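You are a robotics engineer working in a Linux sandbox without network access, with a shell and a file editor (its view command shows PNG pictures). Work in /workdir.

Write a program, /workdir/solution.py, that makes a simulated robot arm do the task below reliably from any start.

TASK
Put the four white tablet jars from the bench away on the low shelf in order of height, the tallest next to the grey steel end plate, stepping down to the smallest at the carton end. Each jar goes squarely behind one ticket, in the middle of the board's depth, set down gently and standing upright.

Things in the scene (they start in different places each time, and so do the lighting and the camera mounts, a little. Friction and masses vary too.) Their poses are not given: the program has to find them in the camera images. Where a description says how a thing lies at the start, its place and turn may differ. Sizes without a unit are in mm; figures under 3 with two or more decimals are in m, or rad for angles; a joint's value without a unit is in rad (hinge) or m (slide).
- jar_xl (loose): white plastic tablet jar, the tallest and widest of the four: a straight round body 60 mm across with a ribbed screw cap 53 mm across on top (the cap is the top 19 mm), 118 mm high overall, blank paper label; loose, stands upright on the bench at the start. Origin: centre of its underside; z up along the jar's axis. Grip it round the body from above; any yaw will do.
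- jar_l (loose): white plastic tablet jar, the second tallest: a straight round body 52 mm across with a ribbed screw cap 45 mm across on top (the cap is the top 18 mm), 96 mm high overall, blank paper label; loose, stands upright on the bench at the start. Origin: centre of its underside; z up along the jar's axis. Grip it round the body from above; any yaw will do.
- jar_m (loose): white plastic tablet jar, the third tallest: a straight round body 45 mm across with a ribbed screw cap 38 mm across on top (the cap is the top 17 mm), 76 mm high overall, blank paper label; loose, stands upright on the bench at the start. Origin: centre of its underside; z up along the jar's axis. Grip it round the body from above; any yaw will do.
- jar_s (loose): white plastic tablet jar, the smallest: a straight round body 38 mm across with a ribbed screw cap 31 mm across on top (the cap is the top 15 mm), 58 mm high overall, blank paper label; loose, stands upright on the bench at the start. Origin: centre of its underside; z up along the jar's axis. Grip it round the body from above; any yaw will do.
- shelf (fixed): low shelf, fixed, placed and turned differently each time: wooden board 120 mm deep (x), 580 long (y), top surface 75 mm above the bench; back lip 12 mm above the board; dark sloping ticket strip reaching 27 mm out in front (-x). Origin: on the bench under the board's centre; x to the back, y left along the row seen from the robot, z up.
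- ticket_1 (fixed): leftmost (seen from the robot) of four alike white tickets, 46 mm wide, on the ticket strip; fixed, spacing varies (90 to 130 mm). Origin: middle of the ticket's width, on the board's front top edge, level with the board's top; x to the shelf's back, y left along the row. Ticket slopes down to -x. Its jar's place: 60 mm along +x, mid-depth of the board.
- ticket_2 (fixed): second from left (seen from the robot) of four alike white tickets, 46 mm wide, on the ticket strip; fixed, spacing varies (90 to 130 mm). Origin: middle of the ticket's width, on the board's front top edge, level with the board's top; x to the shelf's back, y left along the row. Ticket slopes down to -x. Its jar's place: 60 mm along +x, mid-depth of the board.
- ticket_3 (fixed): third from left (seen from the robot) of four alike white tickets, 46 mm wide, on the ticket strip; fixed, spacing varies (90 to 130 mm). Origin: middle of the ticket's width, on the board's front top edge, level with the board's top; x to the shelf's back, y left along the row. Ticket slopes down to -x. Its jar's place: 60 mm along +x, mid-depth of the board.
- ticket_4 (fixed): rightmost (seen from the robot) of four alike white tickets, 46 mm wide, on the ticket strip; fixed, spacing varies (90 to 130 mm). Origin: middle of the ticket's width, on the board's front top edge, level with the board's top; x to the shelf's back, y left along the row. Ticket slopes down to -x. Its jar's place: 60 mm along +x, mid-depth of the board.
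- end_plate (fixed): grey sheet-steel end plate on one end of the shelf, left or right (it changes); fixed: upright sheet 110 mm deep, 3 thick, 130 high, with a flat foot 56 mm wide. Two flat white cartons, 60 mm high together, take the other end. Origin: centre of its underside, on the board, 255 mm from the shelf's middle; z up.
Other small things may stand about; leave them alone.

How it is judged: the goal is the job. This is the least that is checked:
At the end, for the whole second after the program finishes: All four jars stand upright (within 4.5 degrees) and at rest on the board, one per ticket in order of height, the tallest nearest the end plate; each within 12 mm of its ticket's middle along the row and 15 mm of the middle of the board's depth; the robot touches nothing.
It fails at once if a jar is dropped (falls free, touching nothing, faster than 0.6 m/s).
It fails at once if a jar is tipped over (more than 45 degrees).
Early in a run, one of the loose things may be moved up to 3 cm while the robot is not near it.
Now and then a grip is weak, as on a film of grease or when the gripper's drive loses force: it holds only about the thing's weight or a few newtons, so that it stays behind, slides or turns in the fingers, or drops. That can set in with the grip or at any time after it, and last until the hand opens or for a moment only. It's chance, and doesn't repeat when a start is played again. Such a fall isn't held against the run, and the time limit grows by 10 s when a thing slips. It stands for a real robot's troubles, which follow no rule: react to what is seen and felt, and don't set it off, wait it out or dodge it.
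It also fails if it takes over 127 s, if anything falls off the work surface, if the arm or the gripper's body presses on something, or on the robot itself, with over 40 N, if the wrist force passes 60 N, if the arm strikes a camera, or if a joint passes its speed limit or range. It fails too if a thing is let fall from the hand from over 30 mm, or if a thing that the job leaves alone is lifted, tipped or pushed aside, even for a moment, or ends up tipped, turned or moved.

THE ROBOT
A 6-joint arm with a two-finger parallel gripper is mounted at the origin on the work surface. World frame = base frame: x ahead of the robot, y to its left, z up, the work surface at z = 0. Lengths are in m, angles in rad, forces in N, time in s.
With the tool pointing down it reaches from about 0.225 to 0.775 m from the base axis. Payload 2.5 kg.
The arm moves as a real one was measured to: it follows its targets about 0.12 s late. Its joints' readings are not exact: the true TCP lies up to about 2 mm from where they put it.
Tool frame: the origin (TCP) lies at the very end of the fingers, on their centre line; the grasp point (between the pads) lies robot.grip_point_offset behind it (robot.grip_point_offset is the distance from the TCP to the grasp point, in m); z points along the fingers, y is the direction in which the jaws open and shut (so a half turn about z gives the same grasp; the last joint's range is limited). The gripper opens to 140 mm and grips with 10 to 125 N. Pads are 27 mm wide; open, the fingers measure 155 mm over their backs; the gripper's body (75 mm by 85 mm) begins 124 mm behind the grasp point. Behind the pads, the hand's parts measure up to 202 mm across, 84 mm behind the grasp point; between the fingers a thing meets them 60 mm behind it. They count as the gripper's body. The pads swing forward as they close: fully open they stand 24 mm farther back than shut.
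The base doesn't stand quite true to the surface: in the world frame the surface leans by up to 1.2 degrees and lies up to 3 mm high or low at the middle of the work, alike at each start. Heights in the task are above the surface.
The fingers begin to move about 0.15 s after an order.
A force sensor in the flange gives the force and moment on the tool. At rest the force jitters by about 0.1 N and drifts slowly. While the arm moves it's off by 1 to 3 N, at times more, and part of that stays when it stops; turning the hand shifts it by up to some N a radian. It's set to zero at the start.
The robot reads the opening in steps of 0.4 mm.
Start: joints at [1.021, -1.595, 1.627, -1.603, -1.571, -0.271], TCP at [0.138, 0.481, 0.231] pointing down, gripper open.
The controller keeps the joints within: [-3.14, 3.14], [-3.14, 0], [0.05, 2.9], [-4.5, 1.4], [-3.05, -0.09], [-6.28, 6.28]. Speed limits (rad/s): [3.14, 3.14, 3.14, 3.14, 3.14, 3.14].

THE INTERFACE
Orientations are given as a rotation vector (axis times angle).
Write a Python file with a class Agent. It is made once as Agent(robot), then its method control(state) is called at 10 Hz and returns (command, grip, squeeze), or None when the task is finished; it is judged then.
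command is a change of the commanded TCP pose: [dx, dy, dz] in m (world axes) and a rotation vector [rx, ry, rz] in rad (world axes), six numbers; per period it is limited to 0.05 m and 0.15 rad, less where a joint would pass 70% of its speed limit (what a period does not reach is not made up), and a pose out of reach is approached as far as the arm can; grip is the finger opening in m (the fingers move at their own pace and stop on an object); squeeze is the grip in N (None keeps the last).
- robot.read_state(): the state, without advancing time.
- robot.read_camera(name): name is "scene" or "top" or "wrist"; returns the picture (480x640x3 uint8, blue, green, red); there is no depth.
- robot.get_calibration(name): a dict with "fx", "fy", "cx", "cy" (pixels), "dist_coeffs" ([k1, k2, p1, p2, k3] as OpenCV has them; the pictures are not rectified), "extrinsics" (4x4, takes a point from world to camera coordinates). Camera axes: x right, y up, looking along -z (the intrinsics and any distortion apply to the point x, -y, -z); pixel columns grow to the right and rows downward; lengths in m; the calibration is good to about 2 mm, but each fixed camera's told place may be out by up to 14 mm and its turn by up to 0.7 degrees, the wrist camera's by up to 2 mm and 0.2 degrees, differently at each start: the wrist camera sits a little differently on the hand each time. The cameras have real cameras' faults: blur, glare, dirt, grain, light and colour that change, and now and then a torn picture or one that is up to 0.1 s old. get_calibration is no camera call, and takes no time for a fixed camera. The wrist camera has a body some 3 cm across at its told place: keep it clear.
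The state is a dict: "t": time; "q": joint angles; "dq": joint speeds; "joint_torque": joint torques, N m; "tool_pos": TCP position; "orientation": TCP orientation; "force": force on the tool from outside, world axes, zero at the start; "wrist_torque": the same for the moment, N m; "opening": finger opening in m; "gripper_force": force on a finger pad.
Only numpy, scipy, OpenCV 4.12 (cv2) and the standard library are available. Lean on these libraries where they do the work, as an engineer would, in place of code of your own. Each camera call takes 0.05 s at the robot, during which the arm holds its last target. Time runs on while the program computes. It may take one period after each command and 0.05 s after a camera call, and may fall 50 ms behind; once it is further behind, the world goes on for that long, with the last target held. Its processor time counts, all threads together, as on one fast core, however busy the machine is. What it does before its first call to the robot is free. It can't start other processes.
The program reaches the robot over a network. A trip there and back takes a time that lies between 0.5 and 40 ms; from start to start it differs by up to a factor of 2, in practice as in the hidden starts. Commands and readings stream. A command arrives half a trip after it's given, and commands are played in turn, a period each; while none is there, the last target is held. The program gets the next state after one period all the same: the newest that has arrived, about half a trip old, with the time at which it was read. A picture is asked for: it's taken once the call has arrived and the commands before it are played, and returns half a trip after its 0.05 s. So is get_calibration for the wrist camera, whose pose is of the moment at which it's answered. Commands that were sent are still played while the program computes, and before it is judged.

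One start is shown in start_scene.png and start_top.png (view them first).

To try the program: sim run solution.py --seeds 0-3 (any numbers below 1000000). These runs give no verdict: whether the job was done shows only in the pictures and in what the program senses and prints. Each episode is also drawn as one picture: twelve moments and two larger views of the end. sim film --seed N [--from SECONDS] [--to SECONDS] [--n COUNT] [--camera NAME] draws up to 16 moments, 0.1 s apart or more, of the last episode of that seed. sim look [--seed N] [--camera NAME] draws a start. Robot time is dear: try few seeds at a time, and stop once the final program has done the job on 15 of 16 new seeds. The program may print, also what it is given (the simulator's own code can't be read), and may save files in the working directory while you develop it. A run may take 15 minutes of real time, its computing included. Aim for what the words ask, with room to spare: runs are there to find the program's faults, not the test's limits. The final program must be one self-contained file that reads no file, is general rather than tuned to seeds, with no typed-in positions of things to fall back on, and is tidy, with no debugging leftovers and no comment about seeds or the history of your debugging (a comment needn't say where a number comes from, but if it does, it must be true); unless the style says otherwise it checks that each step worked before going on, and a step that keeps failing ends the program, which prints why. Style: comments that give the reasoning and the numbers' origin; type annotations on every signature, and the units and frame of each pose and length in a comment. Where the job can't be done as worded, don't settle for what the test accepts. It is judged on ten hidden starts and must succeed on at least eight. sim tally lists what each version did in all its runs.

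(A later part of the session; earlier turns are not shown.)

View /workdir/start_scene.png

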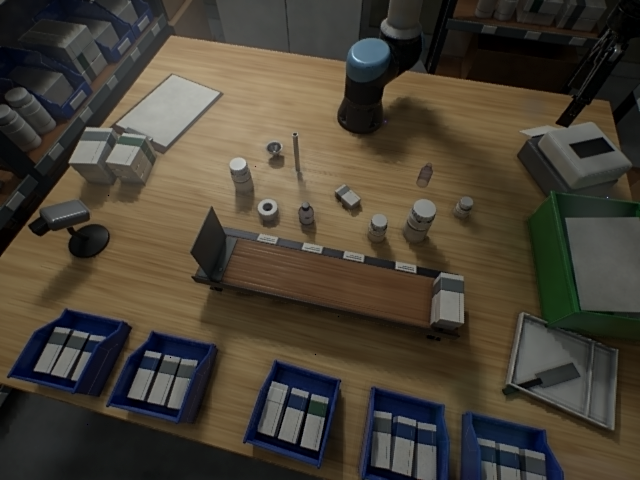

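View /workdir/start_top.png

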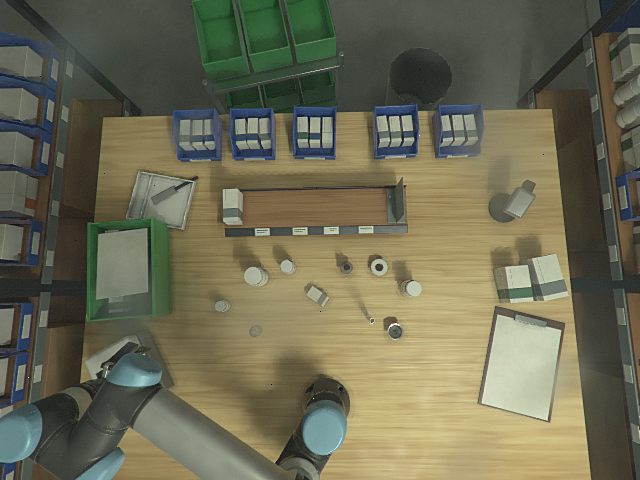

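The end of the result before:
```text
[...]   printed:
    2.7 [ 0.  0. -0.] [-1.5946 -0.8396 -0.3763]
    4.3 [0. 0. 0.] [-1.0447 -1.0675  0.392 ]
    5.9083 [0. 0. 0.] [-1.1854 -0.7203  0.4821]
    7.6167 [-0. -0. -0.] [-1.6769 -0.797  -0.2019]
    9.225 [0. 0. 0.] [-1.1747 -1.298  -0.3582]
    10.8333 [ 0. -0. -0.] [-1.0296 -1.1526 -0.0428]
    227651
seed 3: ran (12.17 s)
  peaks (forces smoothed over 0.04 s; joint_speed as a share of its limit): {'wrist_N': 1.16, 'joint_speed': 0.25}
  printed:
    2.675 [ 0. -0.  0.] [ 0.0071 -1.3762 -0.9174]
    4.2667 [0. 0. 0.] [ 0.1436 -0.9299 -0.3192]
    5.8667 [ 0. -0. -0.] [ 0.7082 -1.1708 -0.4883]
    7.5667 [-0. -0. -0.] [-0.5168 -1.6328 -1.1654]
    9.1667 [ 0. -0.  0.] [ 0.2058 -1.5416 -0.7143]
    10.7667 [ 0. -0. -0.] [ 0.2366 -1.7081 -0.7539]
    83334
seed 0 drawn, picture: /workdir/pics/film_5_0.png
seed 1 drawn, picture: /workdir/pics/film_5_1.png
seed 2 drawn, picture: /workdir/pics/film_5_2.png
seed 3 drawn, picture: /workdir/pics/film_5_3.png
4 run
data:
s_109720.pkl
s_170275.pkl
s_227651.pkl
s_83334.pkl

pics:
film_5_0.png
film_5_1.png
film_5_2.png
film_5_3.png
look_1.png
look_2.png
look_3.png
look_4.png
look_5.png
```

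```bash
cd /workdir; python3 -c "
import cv2,numpy as np,pickle
for k in [109720,170275,227651,83334]:
    S,L=pickle.load(open(f'data/s_{k}.pkl','rb'))
    I=[s[1] for s in S[4:]]
    cv2.imwrite(f'm{k}.png',np.vstack([np.hstack(I[:2:-1]),np.hstack(I[:3])]))"
```

View /workdir/m109720.png

View /workdir/m170275.png

View /workdir/m227651.png

View /workdir/m83334.png

View /workdir/pics/film_5_0.png

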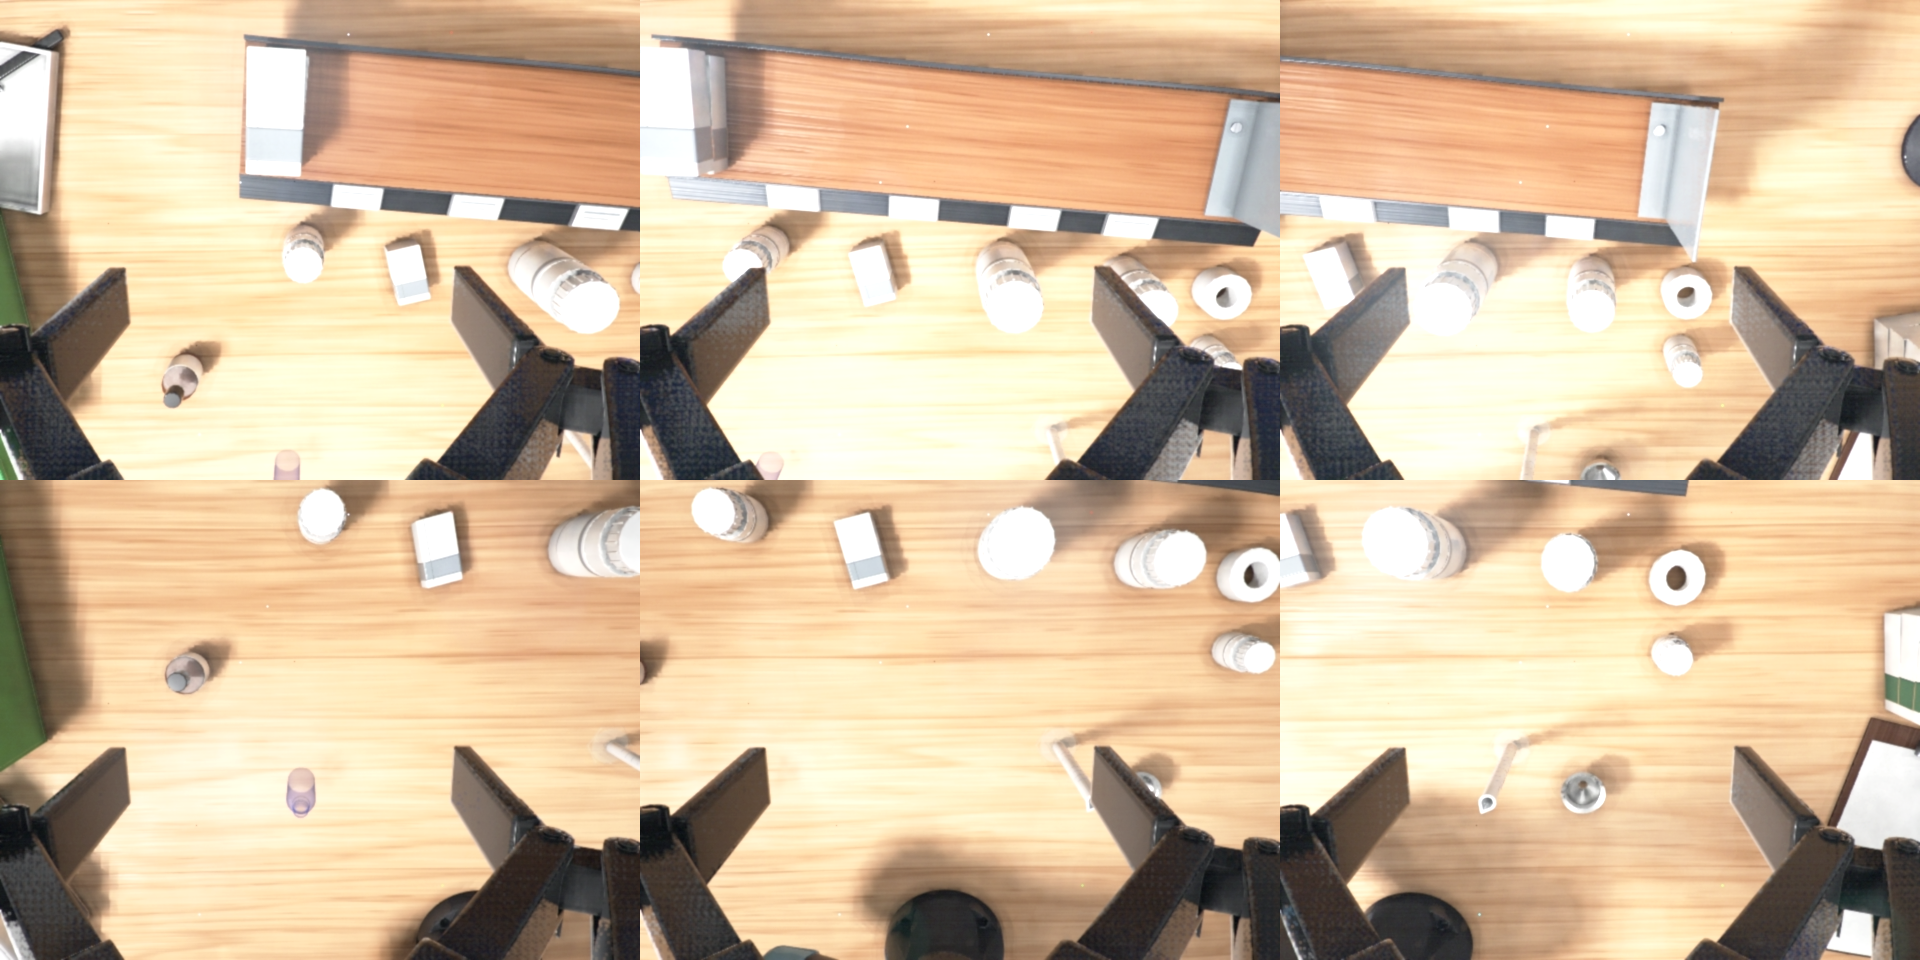

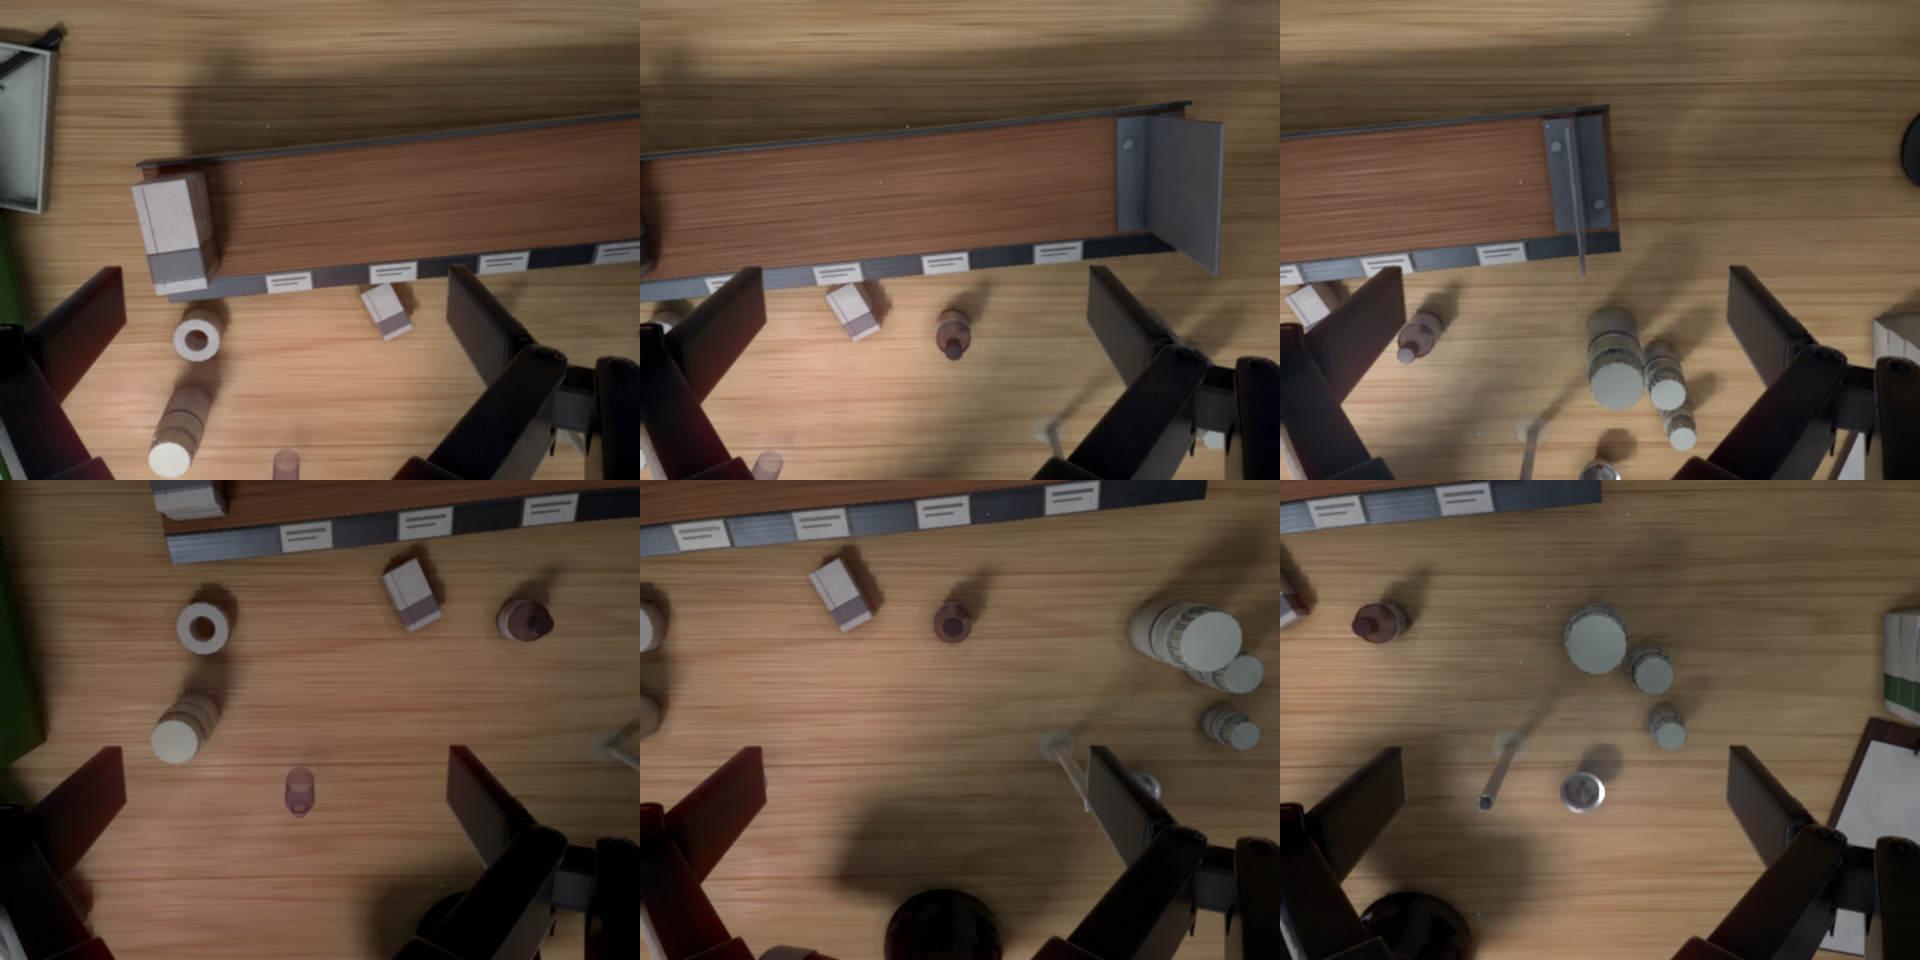

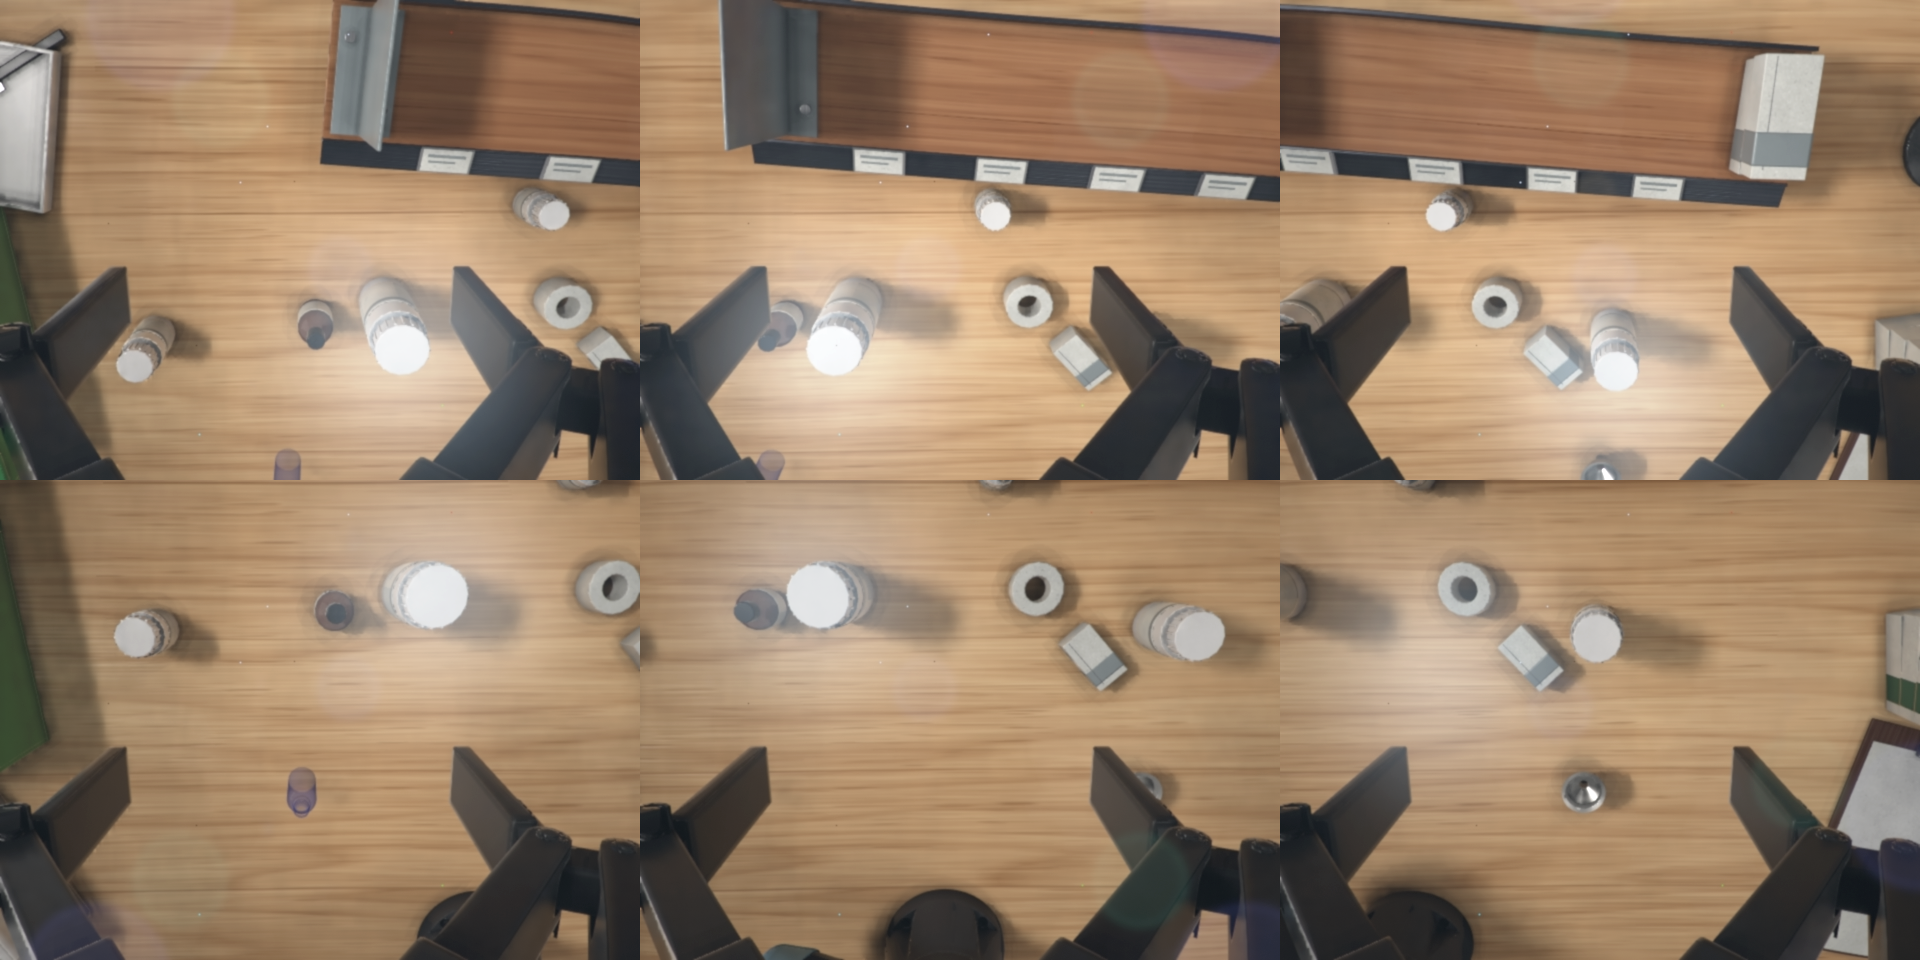

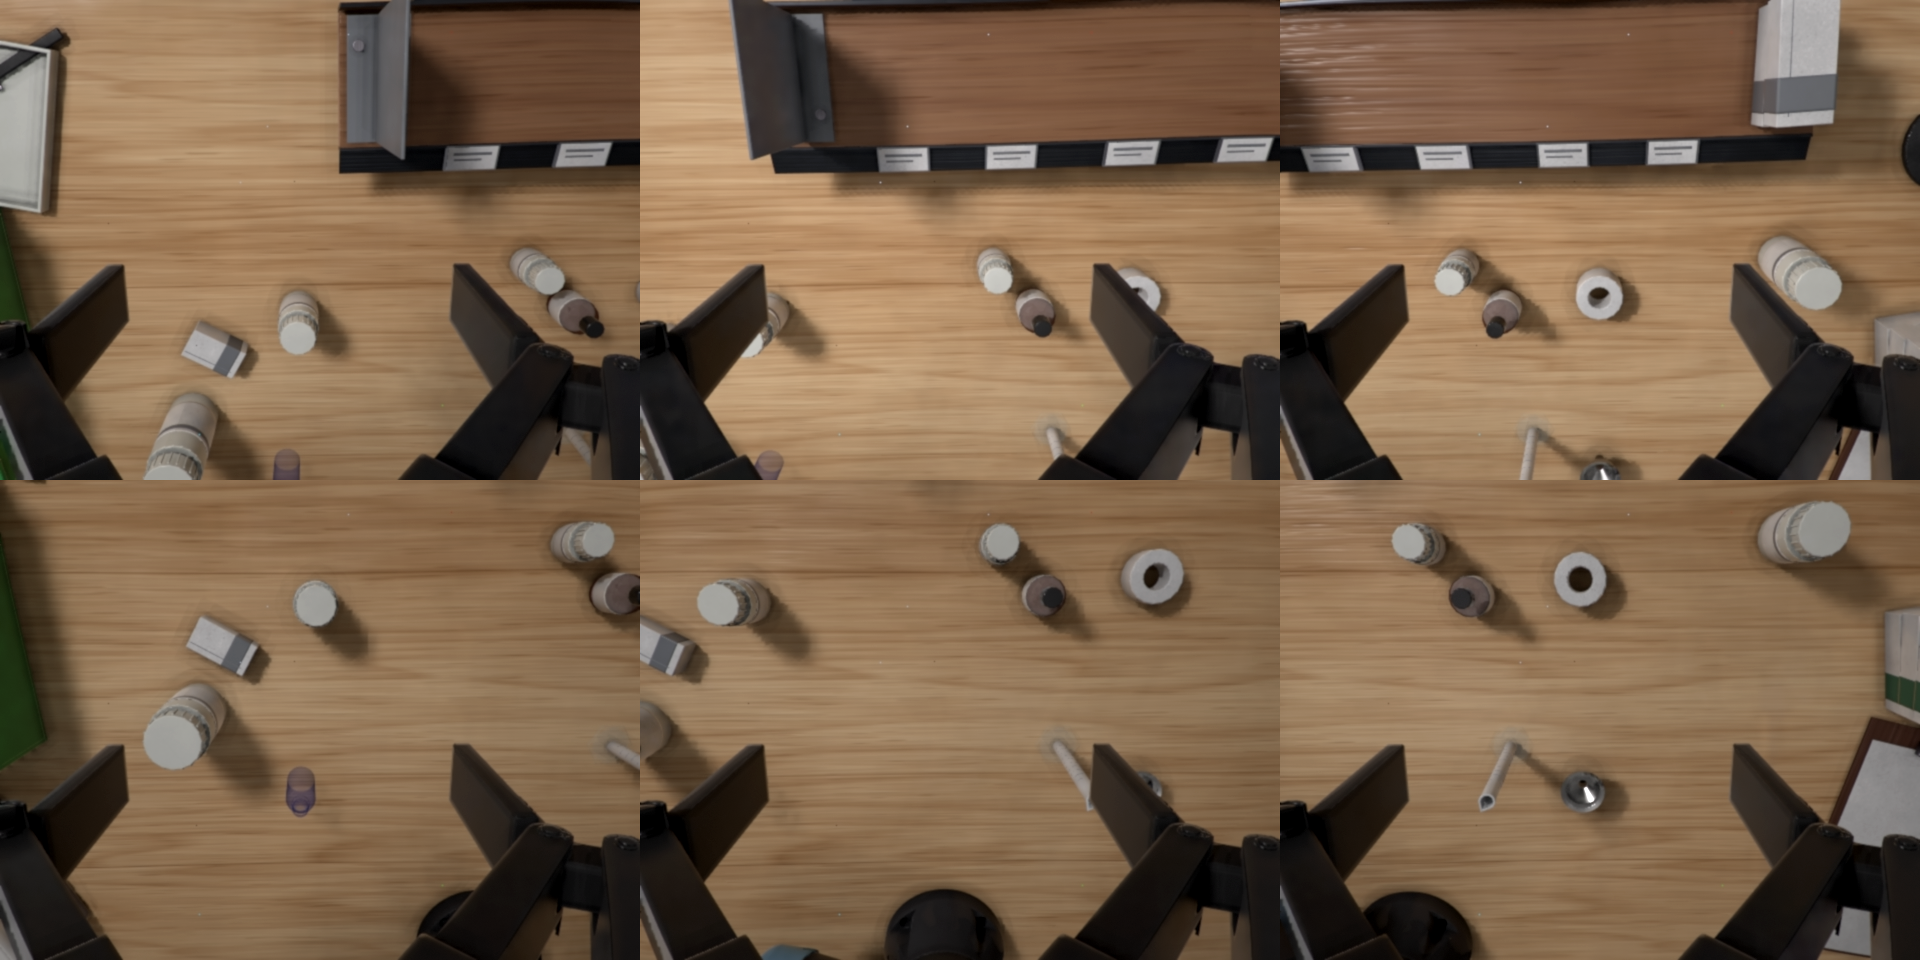

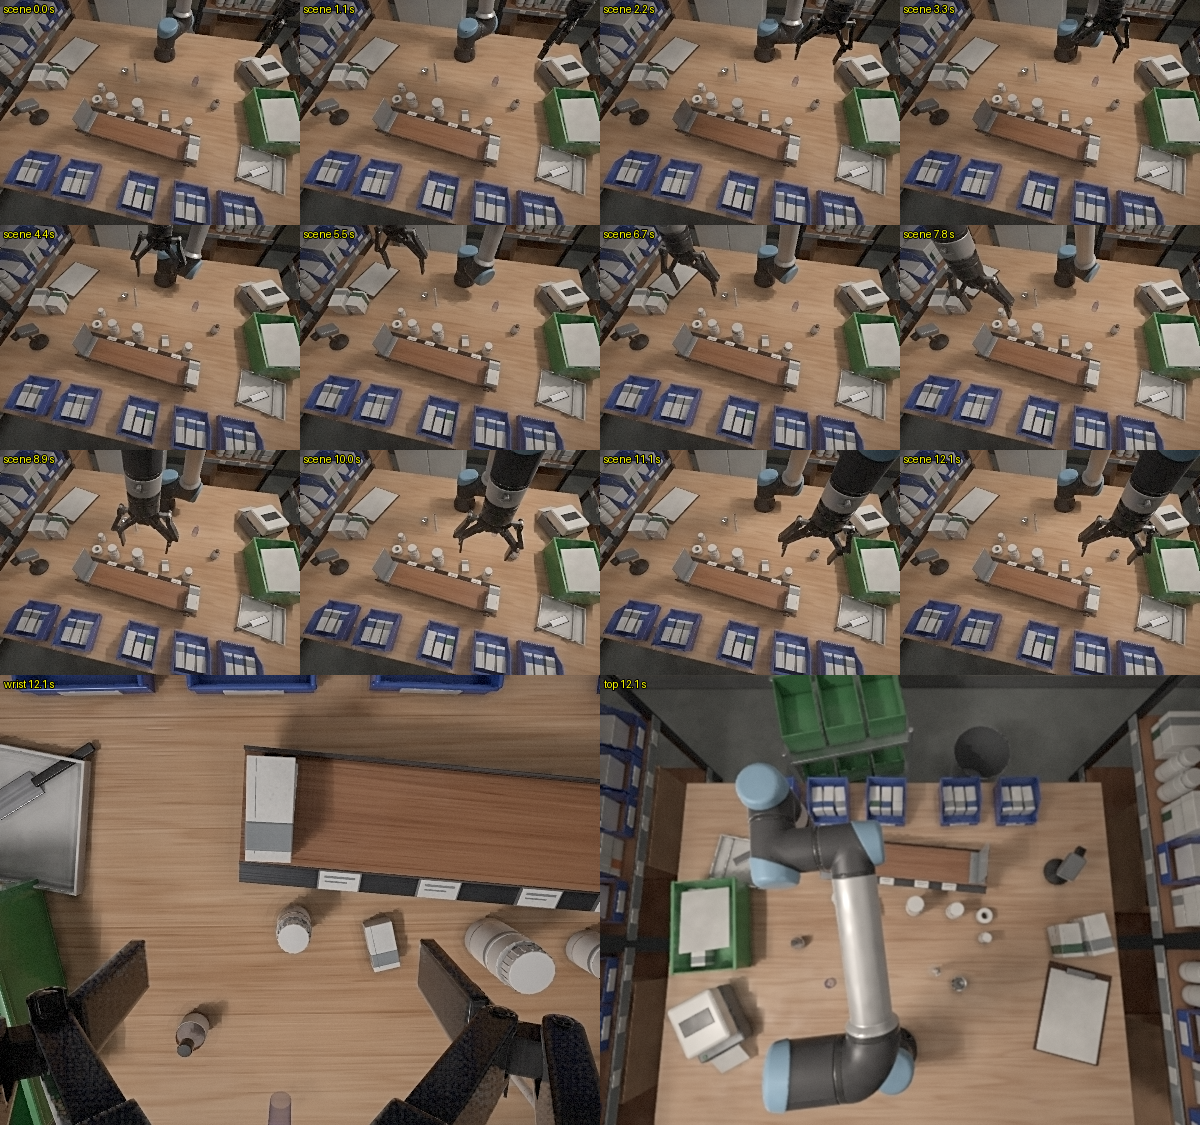

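```bash
cd /workdir; cat > vis.py <<'E'
import numpy as np, cv2, pickle, glob
def load(f):
    S,L=pickle.load(open(f,'rb')); return S,L
class V:
    def __init__(s,im,c):
        s.K=np.array([[c['fx'],0,c['cx']],[0,c['fy'],c['cy']],[0,0,1]])
        s.im=cv2.undistort(im,s.K,np.array(c['dist_coeffs']))
        E=np.array(c['extrinsics']); s.P=s.K@np.diag([1,-1,-1])@E[:3]; s.eye=np.linalg.inv(E)[:3,3]
    def warp(s,im,o,u,v,size):
        H=s.P@np.array([[*u,0],[*v,0],[*o,1]]).T
        return cv2.warpPerspective(im,H,size,flags=cv2.INTER_LINEAR|cv2.WARP_INVERSE_MAP)
if __name__=='__main__':
    rows=[]
    for f in sorted(glob.glob('data/s_*.pkl')):
        S,L=load(f); r=[]
        for i in (6,8):
            im=S[i][1].astype(np.float32)+4
            c=np.log(cv2.GaussianBlur(im,(0,0),1))
            r+= [np.clip((c[...,1]-c[...,0])*400+40,0,255).astype(np.uint8)]
        r+= [np.clip((c[...,2]-c[...,1])*400+40,0,255).astype(np.uint8)]
        rows.append(np.hstack(r))
    cv2.imwrite('m.png',np.vstack(rows))
E
python3 vis.py
```

View /workdir/m.png

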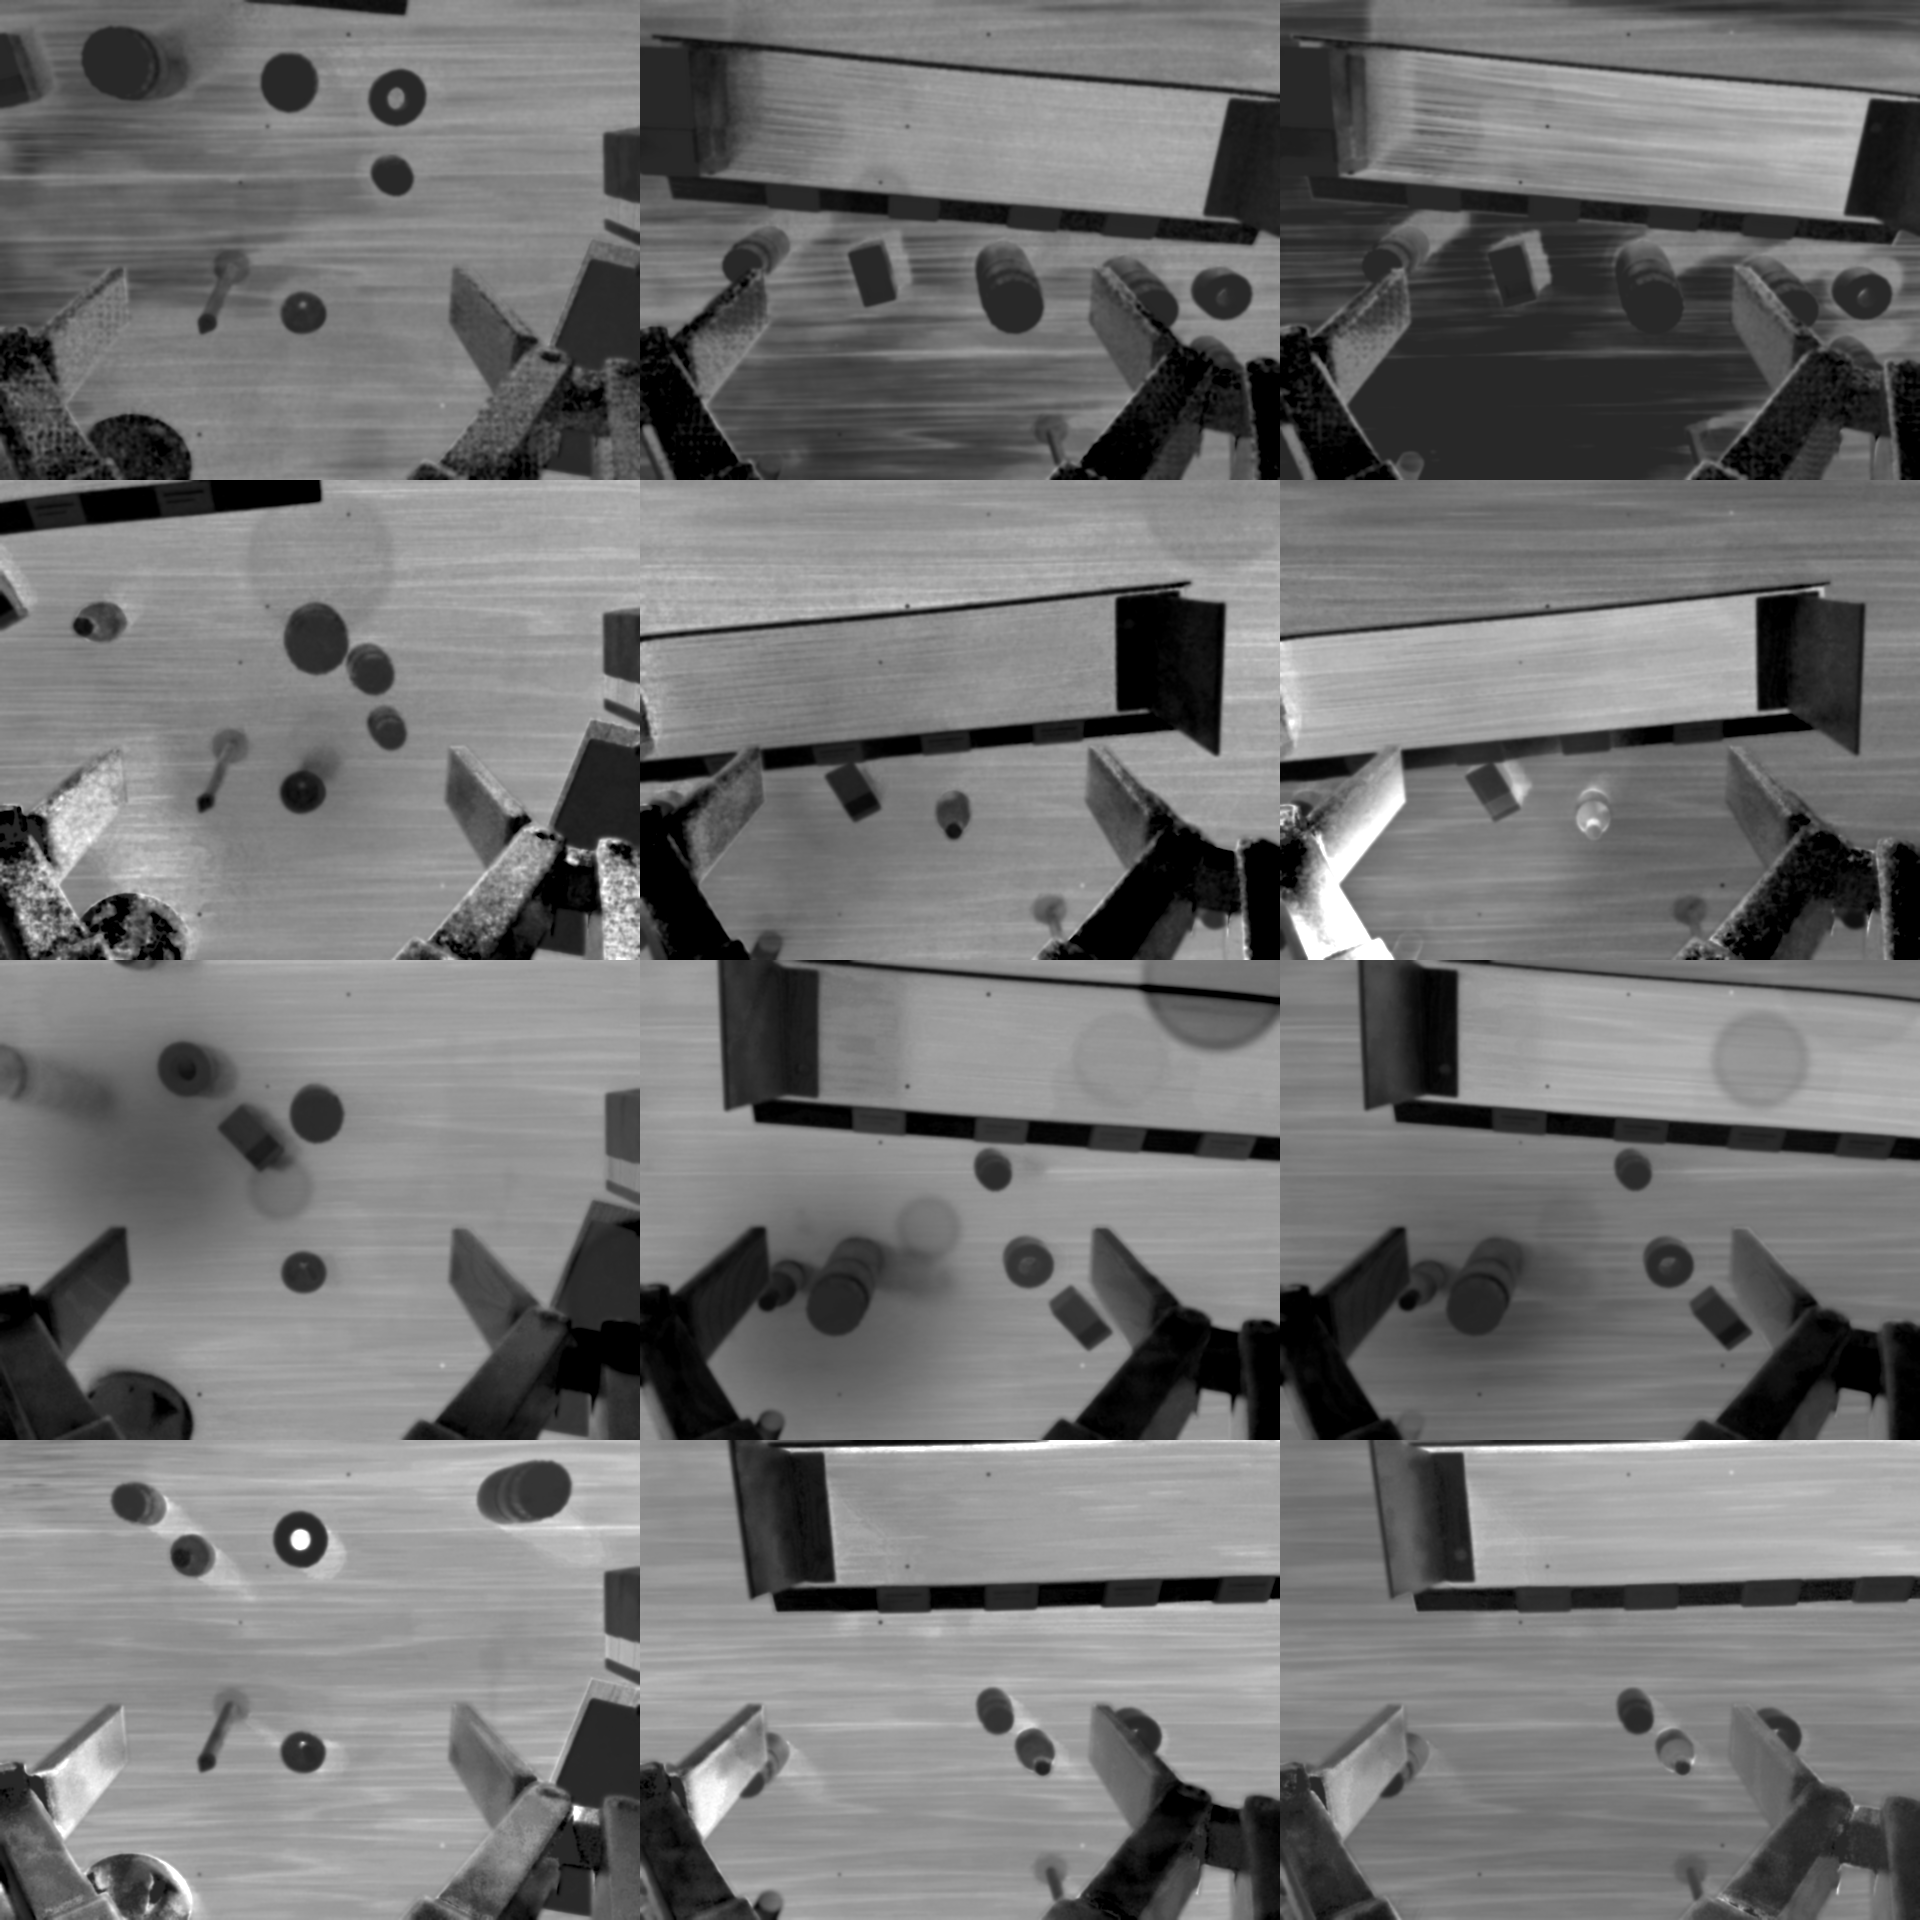

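```bash
cd /workdir; cat > part_vision.py <<'E'
from __future__ import annotations

from dataclasses import dataclass
from typing import Any, Generator

import cv2
import numpy as np
from scipy import ndimage, optimize, signal
from scipy.spatial.transform import Rotation

Array = np.ndarray

cv2.setNumThreads(1)  # processor time counts over all threads, so more of them gain nothing


# --------------------------------------------------------------------------------------
# What the task says about the things (lengths in m)
# --------------------------------------------------------------------------------------
@dataclass(frozen=True)
class Jar:
    """One jar's sizes, in m."""

    name: str
    height: float
    body: float  # diameter
    cap: float  # diameter
    cap_height: float


JARS = (  # tallest first: the order along the shelf, and the order of work
    Jar("jar_xl", 0.118, 0.060, 0.053, 0.019),
    Jar("jar_l", 0.096, 0.052, 0.045, 0.018),
    Jar("jar_m", 0.076, 0.045, 0.038, 0.017),
    Jar("jar_s", 0.058, 0.038, 0.031, 0.015),
)
BOARD_HEIGHT = 0.075
BOARD_HALF_DEPTH = 0.060
BOARD_HALF_LENGTH = 0.290
LIP_HEIGHT = 0.012
STRIP_REACH = 0.027
STRIP_DROP = 0.015  # how far the strip's outer edge lies below the board; triangulated
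TICKET_WIDTH = 0.046
TICKET_SPACING = (0.090, 0.130)
END_OFFSET = 0.255  # from the shelf's middle to the end plate; the cartons mirror it
PLATE_HEIGHT = 0.130
CARTON_HEIGHT = 0.060


class StepFailed(Exception):
    """A step did not work and trying again did not help; the text says why."""


def planar(yaw: float) -> Array:
    """2x2 matrix of a turn by `yaw` (rad) about the vertical."""
    return np.array([[np.cos(yaw), -np.sin(yaw)], [np.sin(yaw), np.cos(yaw)]])


def at_height(xy: Array, z: float | Array) -> Array:
    """Points (..., 2) made into points (..., 3) at height z; m, any frame."""
    return np.concatenate([xy, np.broadcast_to(z, xy.shape[:-1])[..., None]], axis=-1)


# --------------------------------------------------------------------------------------
# Pictures
# --------------------------------------------------------------------------------------
@dataclass(frozen=True)
class Grid:
    """A horizontal raster: rows run along world x, columns along world y."""

    corner: tuple[float, float]  # world x, y of cell (0, 0), m
    cell: float  # m
    shape: tuple[int, int]

    def xy(self, index: Array) -> Array:
        """World x, y (m) of cells given as (..., 2) rows and columns."""
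        return np.asarray(self.corner) + self.cell * np.asarray(index)

    def points(self) -> Array:
        """World x, y (m) of every cell."""
        return self.xy(np.moveaxis(np.indices(self.shape), 0, -1))


# The part of the bench that the arm reaches with the tool down, ahead of the base.
BENCH = Grid((0.18, -0.48), 0.002, (320, 480))

# Where the open fingers stand in the wrist picture (pixels), read off a picture and
# widened by some 15 px because the camera sits a little differently each time.
OPEN_FINGERS = (
    np.array([(0, 305), (50, 305), (100, 250), (145, 250), (145, 335), (95, 400),
              (145, 480), (0, 480)]),
    np.array([(640, 335), (560, 325), (480, 250), (432, 250), (432, 335), (465, 380),
              (375, 480), (640, 480)]),
)


class View:
    """A rectified wrist picture and the pose it was taken from.

    Two layers are kept, both logarithms, so that a step in them doesn't depend on how
    strong the light is. `light` is the blue channel, in which white things stand out
    most from wood. `wood` is green over blue: high on bench and board, in shadow too,
    and near zero on all that is white, grey or black.
    """

    def __init__(self, picture: Array, calibration: dict[str, Any], hand_open: bool) -> None:
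        lens = np.array([[calibration["fx"], 0.0, calibration["cx"]],
                         [0.0, calibration["fy"], calibration["cy"]], [0.0, 0.0, 1.0]])
        extrinsics = np.asarray(calibration["extrinsics"])
        self.projection = lens @ np.diag([1.0, -1.0, -1.0]) @ extrinsics[:3]
        self.eye = np.linalg.inv(extrinsics)[:3, 3]  # world, m

        layers = picture.astype(np.float32)
        layers[..., 2] = 1.0  # red isn't needed; its place carries "this pixel is usable"
        if hand_open:
            usable = np.ones(picture.shape[:2], np.float32)
            layers[..., 2] = cv2.fillPoly(usable, OPEN_FINGERS, 0.0)
        layers = cv2.undistort(layers, lens, np.asarray(calibration["dist_coeffs"]))
        blue, green, usable = cv2.split(cv2.GaussianBlur(layers, (0, 0), 0.8))
        hidden = usable < 0.999
        # The 8 grey levels added keep the grain of dark parts from counting as contrast.
        self.light = np.where(hidden, np.nan, np.log(blue + 8.0))
        self.wood = np.log(green + 8.0) - self.light

    def sample(self, layer: str, points: Array) -> Array:
        """The layer's values at world points (..., 3) in m; NaN where they aren't seen."""
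        image = points @ self.projection[:, :3].T + self.projection[:, 3]
        where = [image[..., 1] / image[..., 2], image[..., 0] / image[..., 2]]
        return ndimage.map_coordinates(getattr(self, layer), where, order=1, cval=np.nan)

    def plan(self, layer: str, grid: Grid, z: float) -> Array:
        """The layer as it would lie on the level plane at world height z (m)."""
        cell_to_world = np.array([[0.0, grid.cell, grid.corner[0]],
                                  [grid.cell, 0.0, grid.corner[1]], [0.0, 0.0, z], [0.0, 0.0, 1.0]])
        return cv2.warpPerspective(getattr(self, layer), self.projection @ cell_to_world,
                                   grid.shape[::-1], borderValue=np.nan,
                                   flags=cv2.INTER_LINEAR | cv2.WARP_INVERSE_MAP)


def median_of_seen(stack: Array) -> Array:
    """Median over the first axis without the NaNs; NaN where there is nothing else.

    numpy's nanmedian does the same, but many times slower on stacks of pictures.
    """
    ordered = np.sort(stack, axis=0)  # NaNs go last
    count = np.isfinite(ordered).sum(axis=0, keepdims=True)
    middle = np.concatenate([np.maximum(count - 1, 0) // 2, count // 2])
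    return np.take_along_axis(ordered, middle, axis=0).mean(axis=0)


@dataclass
class Edges:
    """Lines of sight to places where a layer steps down."""

    eyes: Array  # (n, 3) camera positions, world, m
    points: Array  # (n, 3) a point on each line, world, m
    probe: Array  # (n,) which of the probes each one came from
    tried: int  # probes that were in sight, whether they found a step or not

    def on_level(self, z: float | Array) -> Array:
        """World x, y (m) at which the lines cross the world height z (m)."""
        rays = self.points - self.eyes
        return self.eyes[:, :2] + rays[:, :2] * ((z - self.eyes[:, 2]) / rays[:, 2])[:, None]


def find_edges(views: list[View], layer: str, probes: Array, normals: Array,
               reach: float) -> Edges:
    """Look from each probe (n, 3; world, m) along its level normal (n, 2), `reach` m
    either way, for the steepest step down in the layer."""
    step = 0.0004  # m; under half a pixel at the distances used
    offsets = np.arange(-reach, reach + step / 2, step)
    lines = probes[:, None] + offsets[:, None] * at_height(normals, 0.0)[:, None]
    profiles = np.array([view.sample(layer, lines) for view in views])
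    view_index, probe_index = np.nonzero(np.isfinite(profiles).all(axis=2))
    fall = -ndimage.gaussian_filter1d(profiles[view_index, probe_index], 1.5, order=1,
                                      mode="nearest") / step
    best = fall.argmax(axis=1)
    # 10 per m is 1 % per mm: above the grain, below the edge of an overexposed cap.
    found = (fall.max(axis=1) > 10.0) & (best > 1) & (best < len(offsets) - 2)
    eyes = np.array([view.eye for view in views])
    return Edges(eyes[view_index[found]], lines[probe_index[found], best[found]],
                 probe_index[found], len(probe_index))


def robust_fit(residuals: Any, start: Array) -> optimize.OptimizeResult:
    """Least squares on residuals in m, in which those well over 0.7 mm count little."""
    return optimize.least_squares(residuals, start, loss="cauchy", f_scale=0.0007,
                                  x_scale=0.001, max_nfev=15, ftol=1e-4, gtol=None)


# --------------------------------------------------------------------------------------
# Finding the jars: the top of each cap is a white disc of known size at a known height
# --------------------------------------------------------------------------------------
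RING = np.array([(np.cos(a), np.sin(a)) for a in np.linspace(0, 2 * np.pi, 48, endpoint=False)])


@dataclass
class Cap:
    """A fitted cap."""

    centre: Array  # middle of the top face, world, m
    quality: float  # 0 to 1: the share of the rim that was found, less for an uneven top


def fit_cap(views: list[View], jar: Jar, guess: Array, free_height: bool) -> Cap:
    """Fit the rim of the jar's cap, starting from `guess` (world, m)."""
    radius = jar.cap / 2
    centre = np.array(guess, float)
    for reach in (0.006, 0.004, 0.003):
        edges = find_edges(views, "light", centre + at_height(radius * RING, 0.0), RING, reach)
        if len(edges.probe) < len(RING) // 3:
            return Cap(centre, 0.0)

        def misses(c: Array) -> Array:
            z = c[2] if free_height else guess[2]
            return np.linalg.norm(edges.on_level(z) - c[:2], axis=1) - radius

        fit = robust_fit(misses, centre[:3 if free_height else 2])
        centre[:len(fit.x)] = fit.x
    rim = np.sum(np.abs(fit.fun) < 0.0012) / max(edges.tried, len(RING))

    # A cap's top is evenly white; this tells it from a roll of tape, which has a hole.
    face = centre + at_height(np.concatenate([f * radius * RING for f in (0.1, 0.4, 0.7)]), 0.0)
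    tops = np.array([view.sample("light", face) for view in views])
    tops = tops[np.isfinite(tops).all(axis=1)]
    uneven = np.median(tops.std(axis=1)) if len(tops) else np.inf
    return Cap(centre, float(rim * np.clip(1.25 - uneven / 0.12, 0.0, 1.0)))


def cap_candidates(views: list[View], jar: Jar, grid: Grid, z: float, count: int) -> list[Array]:
    """The likeliest centres (world, m) of the cap on the level z (m): places round which
    the brightness falls outwards at the cap's radius, in all views at once."""
    slope = np.zeros((2, *grid.shape), np.float32)
    seen = np.zeros(grid.shape, np.float32)
    for view in views:
        gradient = np.array(np.gradient(view.plan("light", grid, z))) / grid.cell
        strength = np.hypot(*gradient)
        # Only the direction counts once a step is clear, so dark things gain nothing.
        slope += np.nan_to_num(gradient / (strength + 20.0))
        seen += np.isfinite(strength)
    slope /= np.maximum(seen, min(2, len(views)))

    half = int(jar.cap / 2 / grid.cell) + 4
    offsets = (np.indices((2 * half + 1,) * 2) - half) * grid.cell
    distance = np.hypot(*offsets) + 1e-9
    inward = -offsets / distance * np.exp(-0.5 * ((distance - jar.cap / 2) / 0.0015) ** 2)
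    score = sum(cv2.filter2D(s, -1, k, borderType=cv2.BORDER_CONSTANT)
                for s, k in zip(slope, inward))
    peaks = np.argwhere((score == cv2.dilate(score, np.ones((9, 9)))) & (score > 0))
    peaks = peaks[np.argsort(-score[tuple(peaks.T)])[:count]]
    return list(at_height(grid.xy(peaks), z))
E
cat > t1.py <<'E'
import pickle,glob,time
from part_vision import *
np.set_printoptions(precision=4,suppress=True)
for f in sorted(glob.glob('data/s_*.pkl')):
    S,L=pickle.load(open(f,'rb')); t=time.time()
    V=[View(s[1],s[2],True) for s in S[4:]]; print(f,time.time()-t)
    for j in JARS:
        t=time.time()
        cs=[fit_cap(V,j,g,True) for g in cap_candidates(V,j,BENCH,j.height,5)]
        print(j.name,round(time.time()-t,2),' | '.join(f"{c.centre-[0,0,j.height]} {c.quality:.2f}" for c in cs[:4]))
E
OMP_NUM_THREADS=1 python3 t1.py
```

```text
data/s_109720.pkl 0.11704540252685547
jar_xl 0.12 [ 0.4859 -0.0685 -0.0006] 0.54 | [0.6916 0.2192 0.0039] 0.31 | [ 0.4695 -0.2042 -0.0045] 0.29 | [ 0.4701 -0.1897  0.0044] 0.26
jar_l 0.11 [ 0.4723 -0.2078 -0.    ] 0.57 | [0.5874 0.1503 0.011 ] 0.00 | [ 0.6984  0.2158 -0.0157] 0.18 | [ 0.5098  0.2014 -0.0211] 0.53
jar_m 0.14 [0.5131 0.1998 0.0031] 0.71 | [ 0.3818 -0.3126 -0.0141] 0.46 | [ 0.5545 -0.1946 -0.0048] 0.00 | [ 0.5856  0.1523 -0.0015] 0.08
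jar_s 0.11 [ 0.378  -0.3165 -0.004 ] 0.55 | [0.5835 0.1562 0.0153] 0.48 | [0.5834 0.1353 0.0162] 0.30 | [0.5732 0.0394 0.0135] 0.34
data/s_170275.pkl 0.0906827449798584
jar_xl 0.1 [ 0.402  -0.2339 -0.0014] 0.75 | [0.5281 0.3143 0.0018] 0.08 | [ 0.312   0.3434 -0.0077] 0.00 | [ 0.5847  0.3257 -0.0105] 0.34
jar_l 0.08 [0.3045 0.3415 0.0031] 0.81 | [0.4146 0.3076 0.0103] 0.00 | [0.4456 0.3034 0.0098] 0.00 | [ 0.3964 -0.2386  0.0062] 0.31
jar_m 0.13 [ 0.3644 -0.2919 -0.0025] 0.72 | [0.2987 0.3466 0.0157] 0.44 | [0.6098 0.252  0.0057] 0.24 | [0.4881 0.2079 0.0033] 0.00
jar_s 0.13 [ 0.2958 -0.314  -0.0035] 0.83 | [ 0.3585 -0.2969  0.0018] 0.34 | [ 0.6453 -0.1788  0.0168] 0.29 | [0.4822 0.3242 0.0208] 0.03
data/s_227651.pkl 0.07847285270690918
jar_xl 0.13 [ 0.4419  0.1038 -0.0003] 0.93 | [ 0.4099 -0.2302 -0.007 ] 0.19 | [ 0.6123 -0.2457  0.0009] 0.00 | [ 0.6137 -0.2665 -0.0016] 0.00
jar_l 0.11 [ 0.4045 -0.2344 -0.002 ] 0.99 | [ 0.4158  0.3733 -0.0006] 0.00 | [ 0.4058  0.3673 -0.0143] 0.00 | [ 0.2473 -0.2216 -0.0059] 0.00
jar_m 0.1 [0.4022 0.3775 0.0023] 0.96 | [ 0.6245  0.0673 -0.0036] 0.00 | [ 0.6239  0.0535 -0.0053] 0.00 | [ 0.5984 -0.2809 -0.0038] 0.00
jar_s 0.12 [ 0.5597 -0.0552 -0.0016] 0.97 | [ 0.5955 -0.2664  0.0123] 0.00 | [ 0.595  -0.2843  0.0133] 0.00 | [ 0.6033 -0.1614  0.0158] 0.00
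data/s_83334.pkl 0.06242728233337402
jar_xl 0.12 [ 0.7212  0.0659 -0.0127] 0.17 | [0.3111 0.3383 0.0004] 0.74 | [ 0.4954 -0.4199 -0.0203] 0.21 | [0.5907 0.0931 0.0049] 0.00
jar_l 0.13 [ 0.4967 -0.429  -0.001 ] 0.92 | [ 0.7251  0.0735 -0.0008] 0.18 | [0.4386 0.2054 0.0021] 0.03 | [ 0.4572 -0.219   0.0032] 0.00
jar_m 0.13 [0.4325 0.2059 0.0024] 0.95 | [0.7307 0.0806 0.0052] 0.22 | [ 0.4976 -0.4357  0.0129] 0.41 | [ 0.6246  0.0295 -0.0053] 0.00
jar_s 0.14 [ 0.4892 -0.0583 -0.0004] 0.76 | [ 0.6305 -0.2983  0.0117] 0.00 | [ 0.6277 -0.2785  0.0059] 0.05 | [0.6179 0.027  0.0114] 0.00
```

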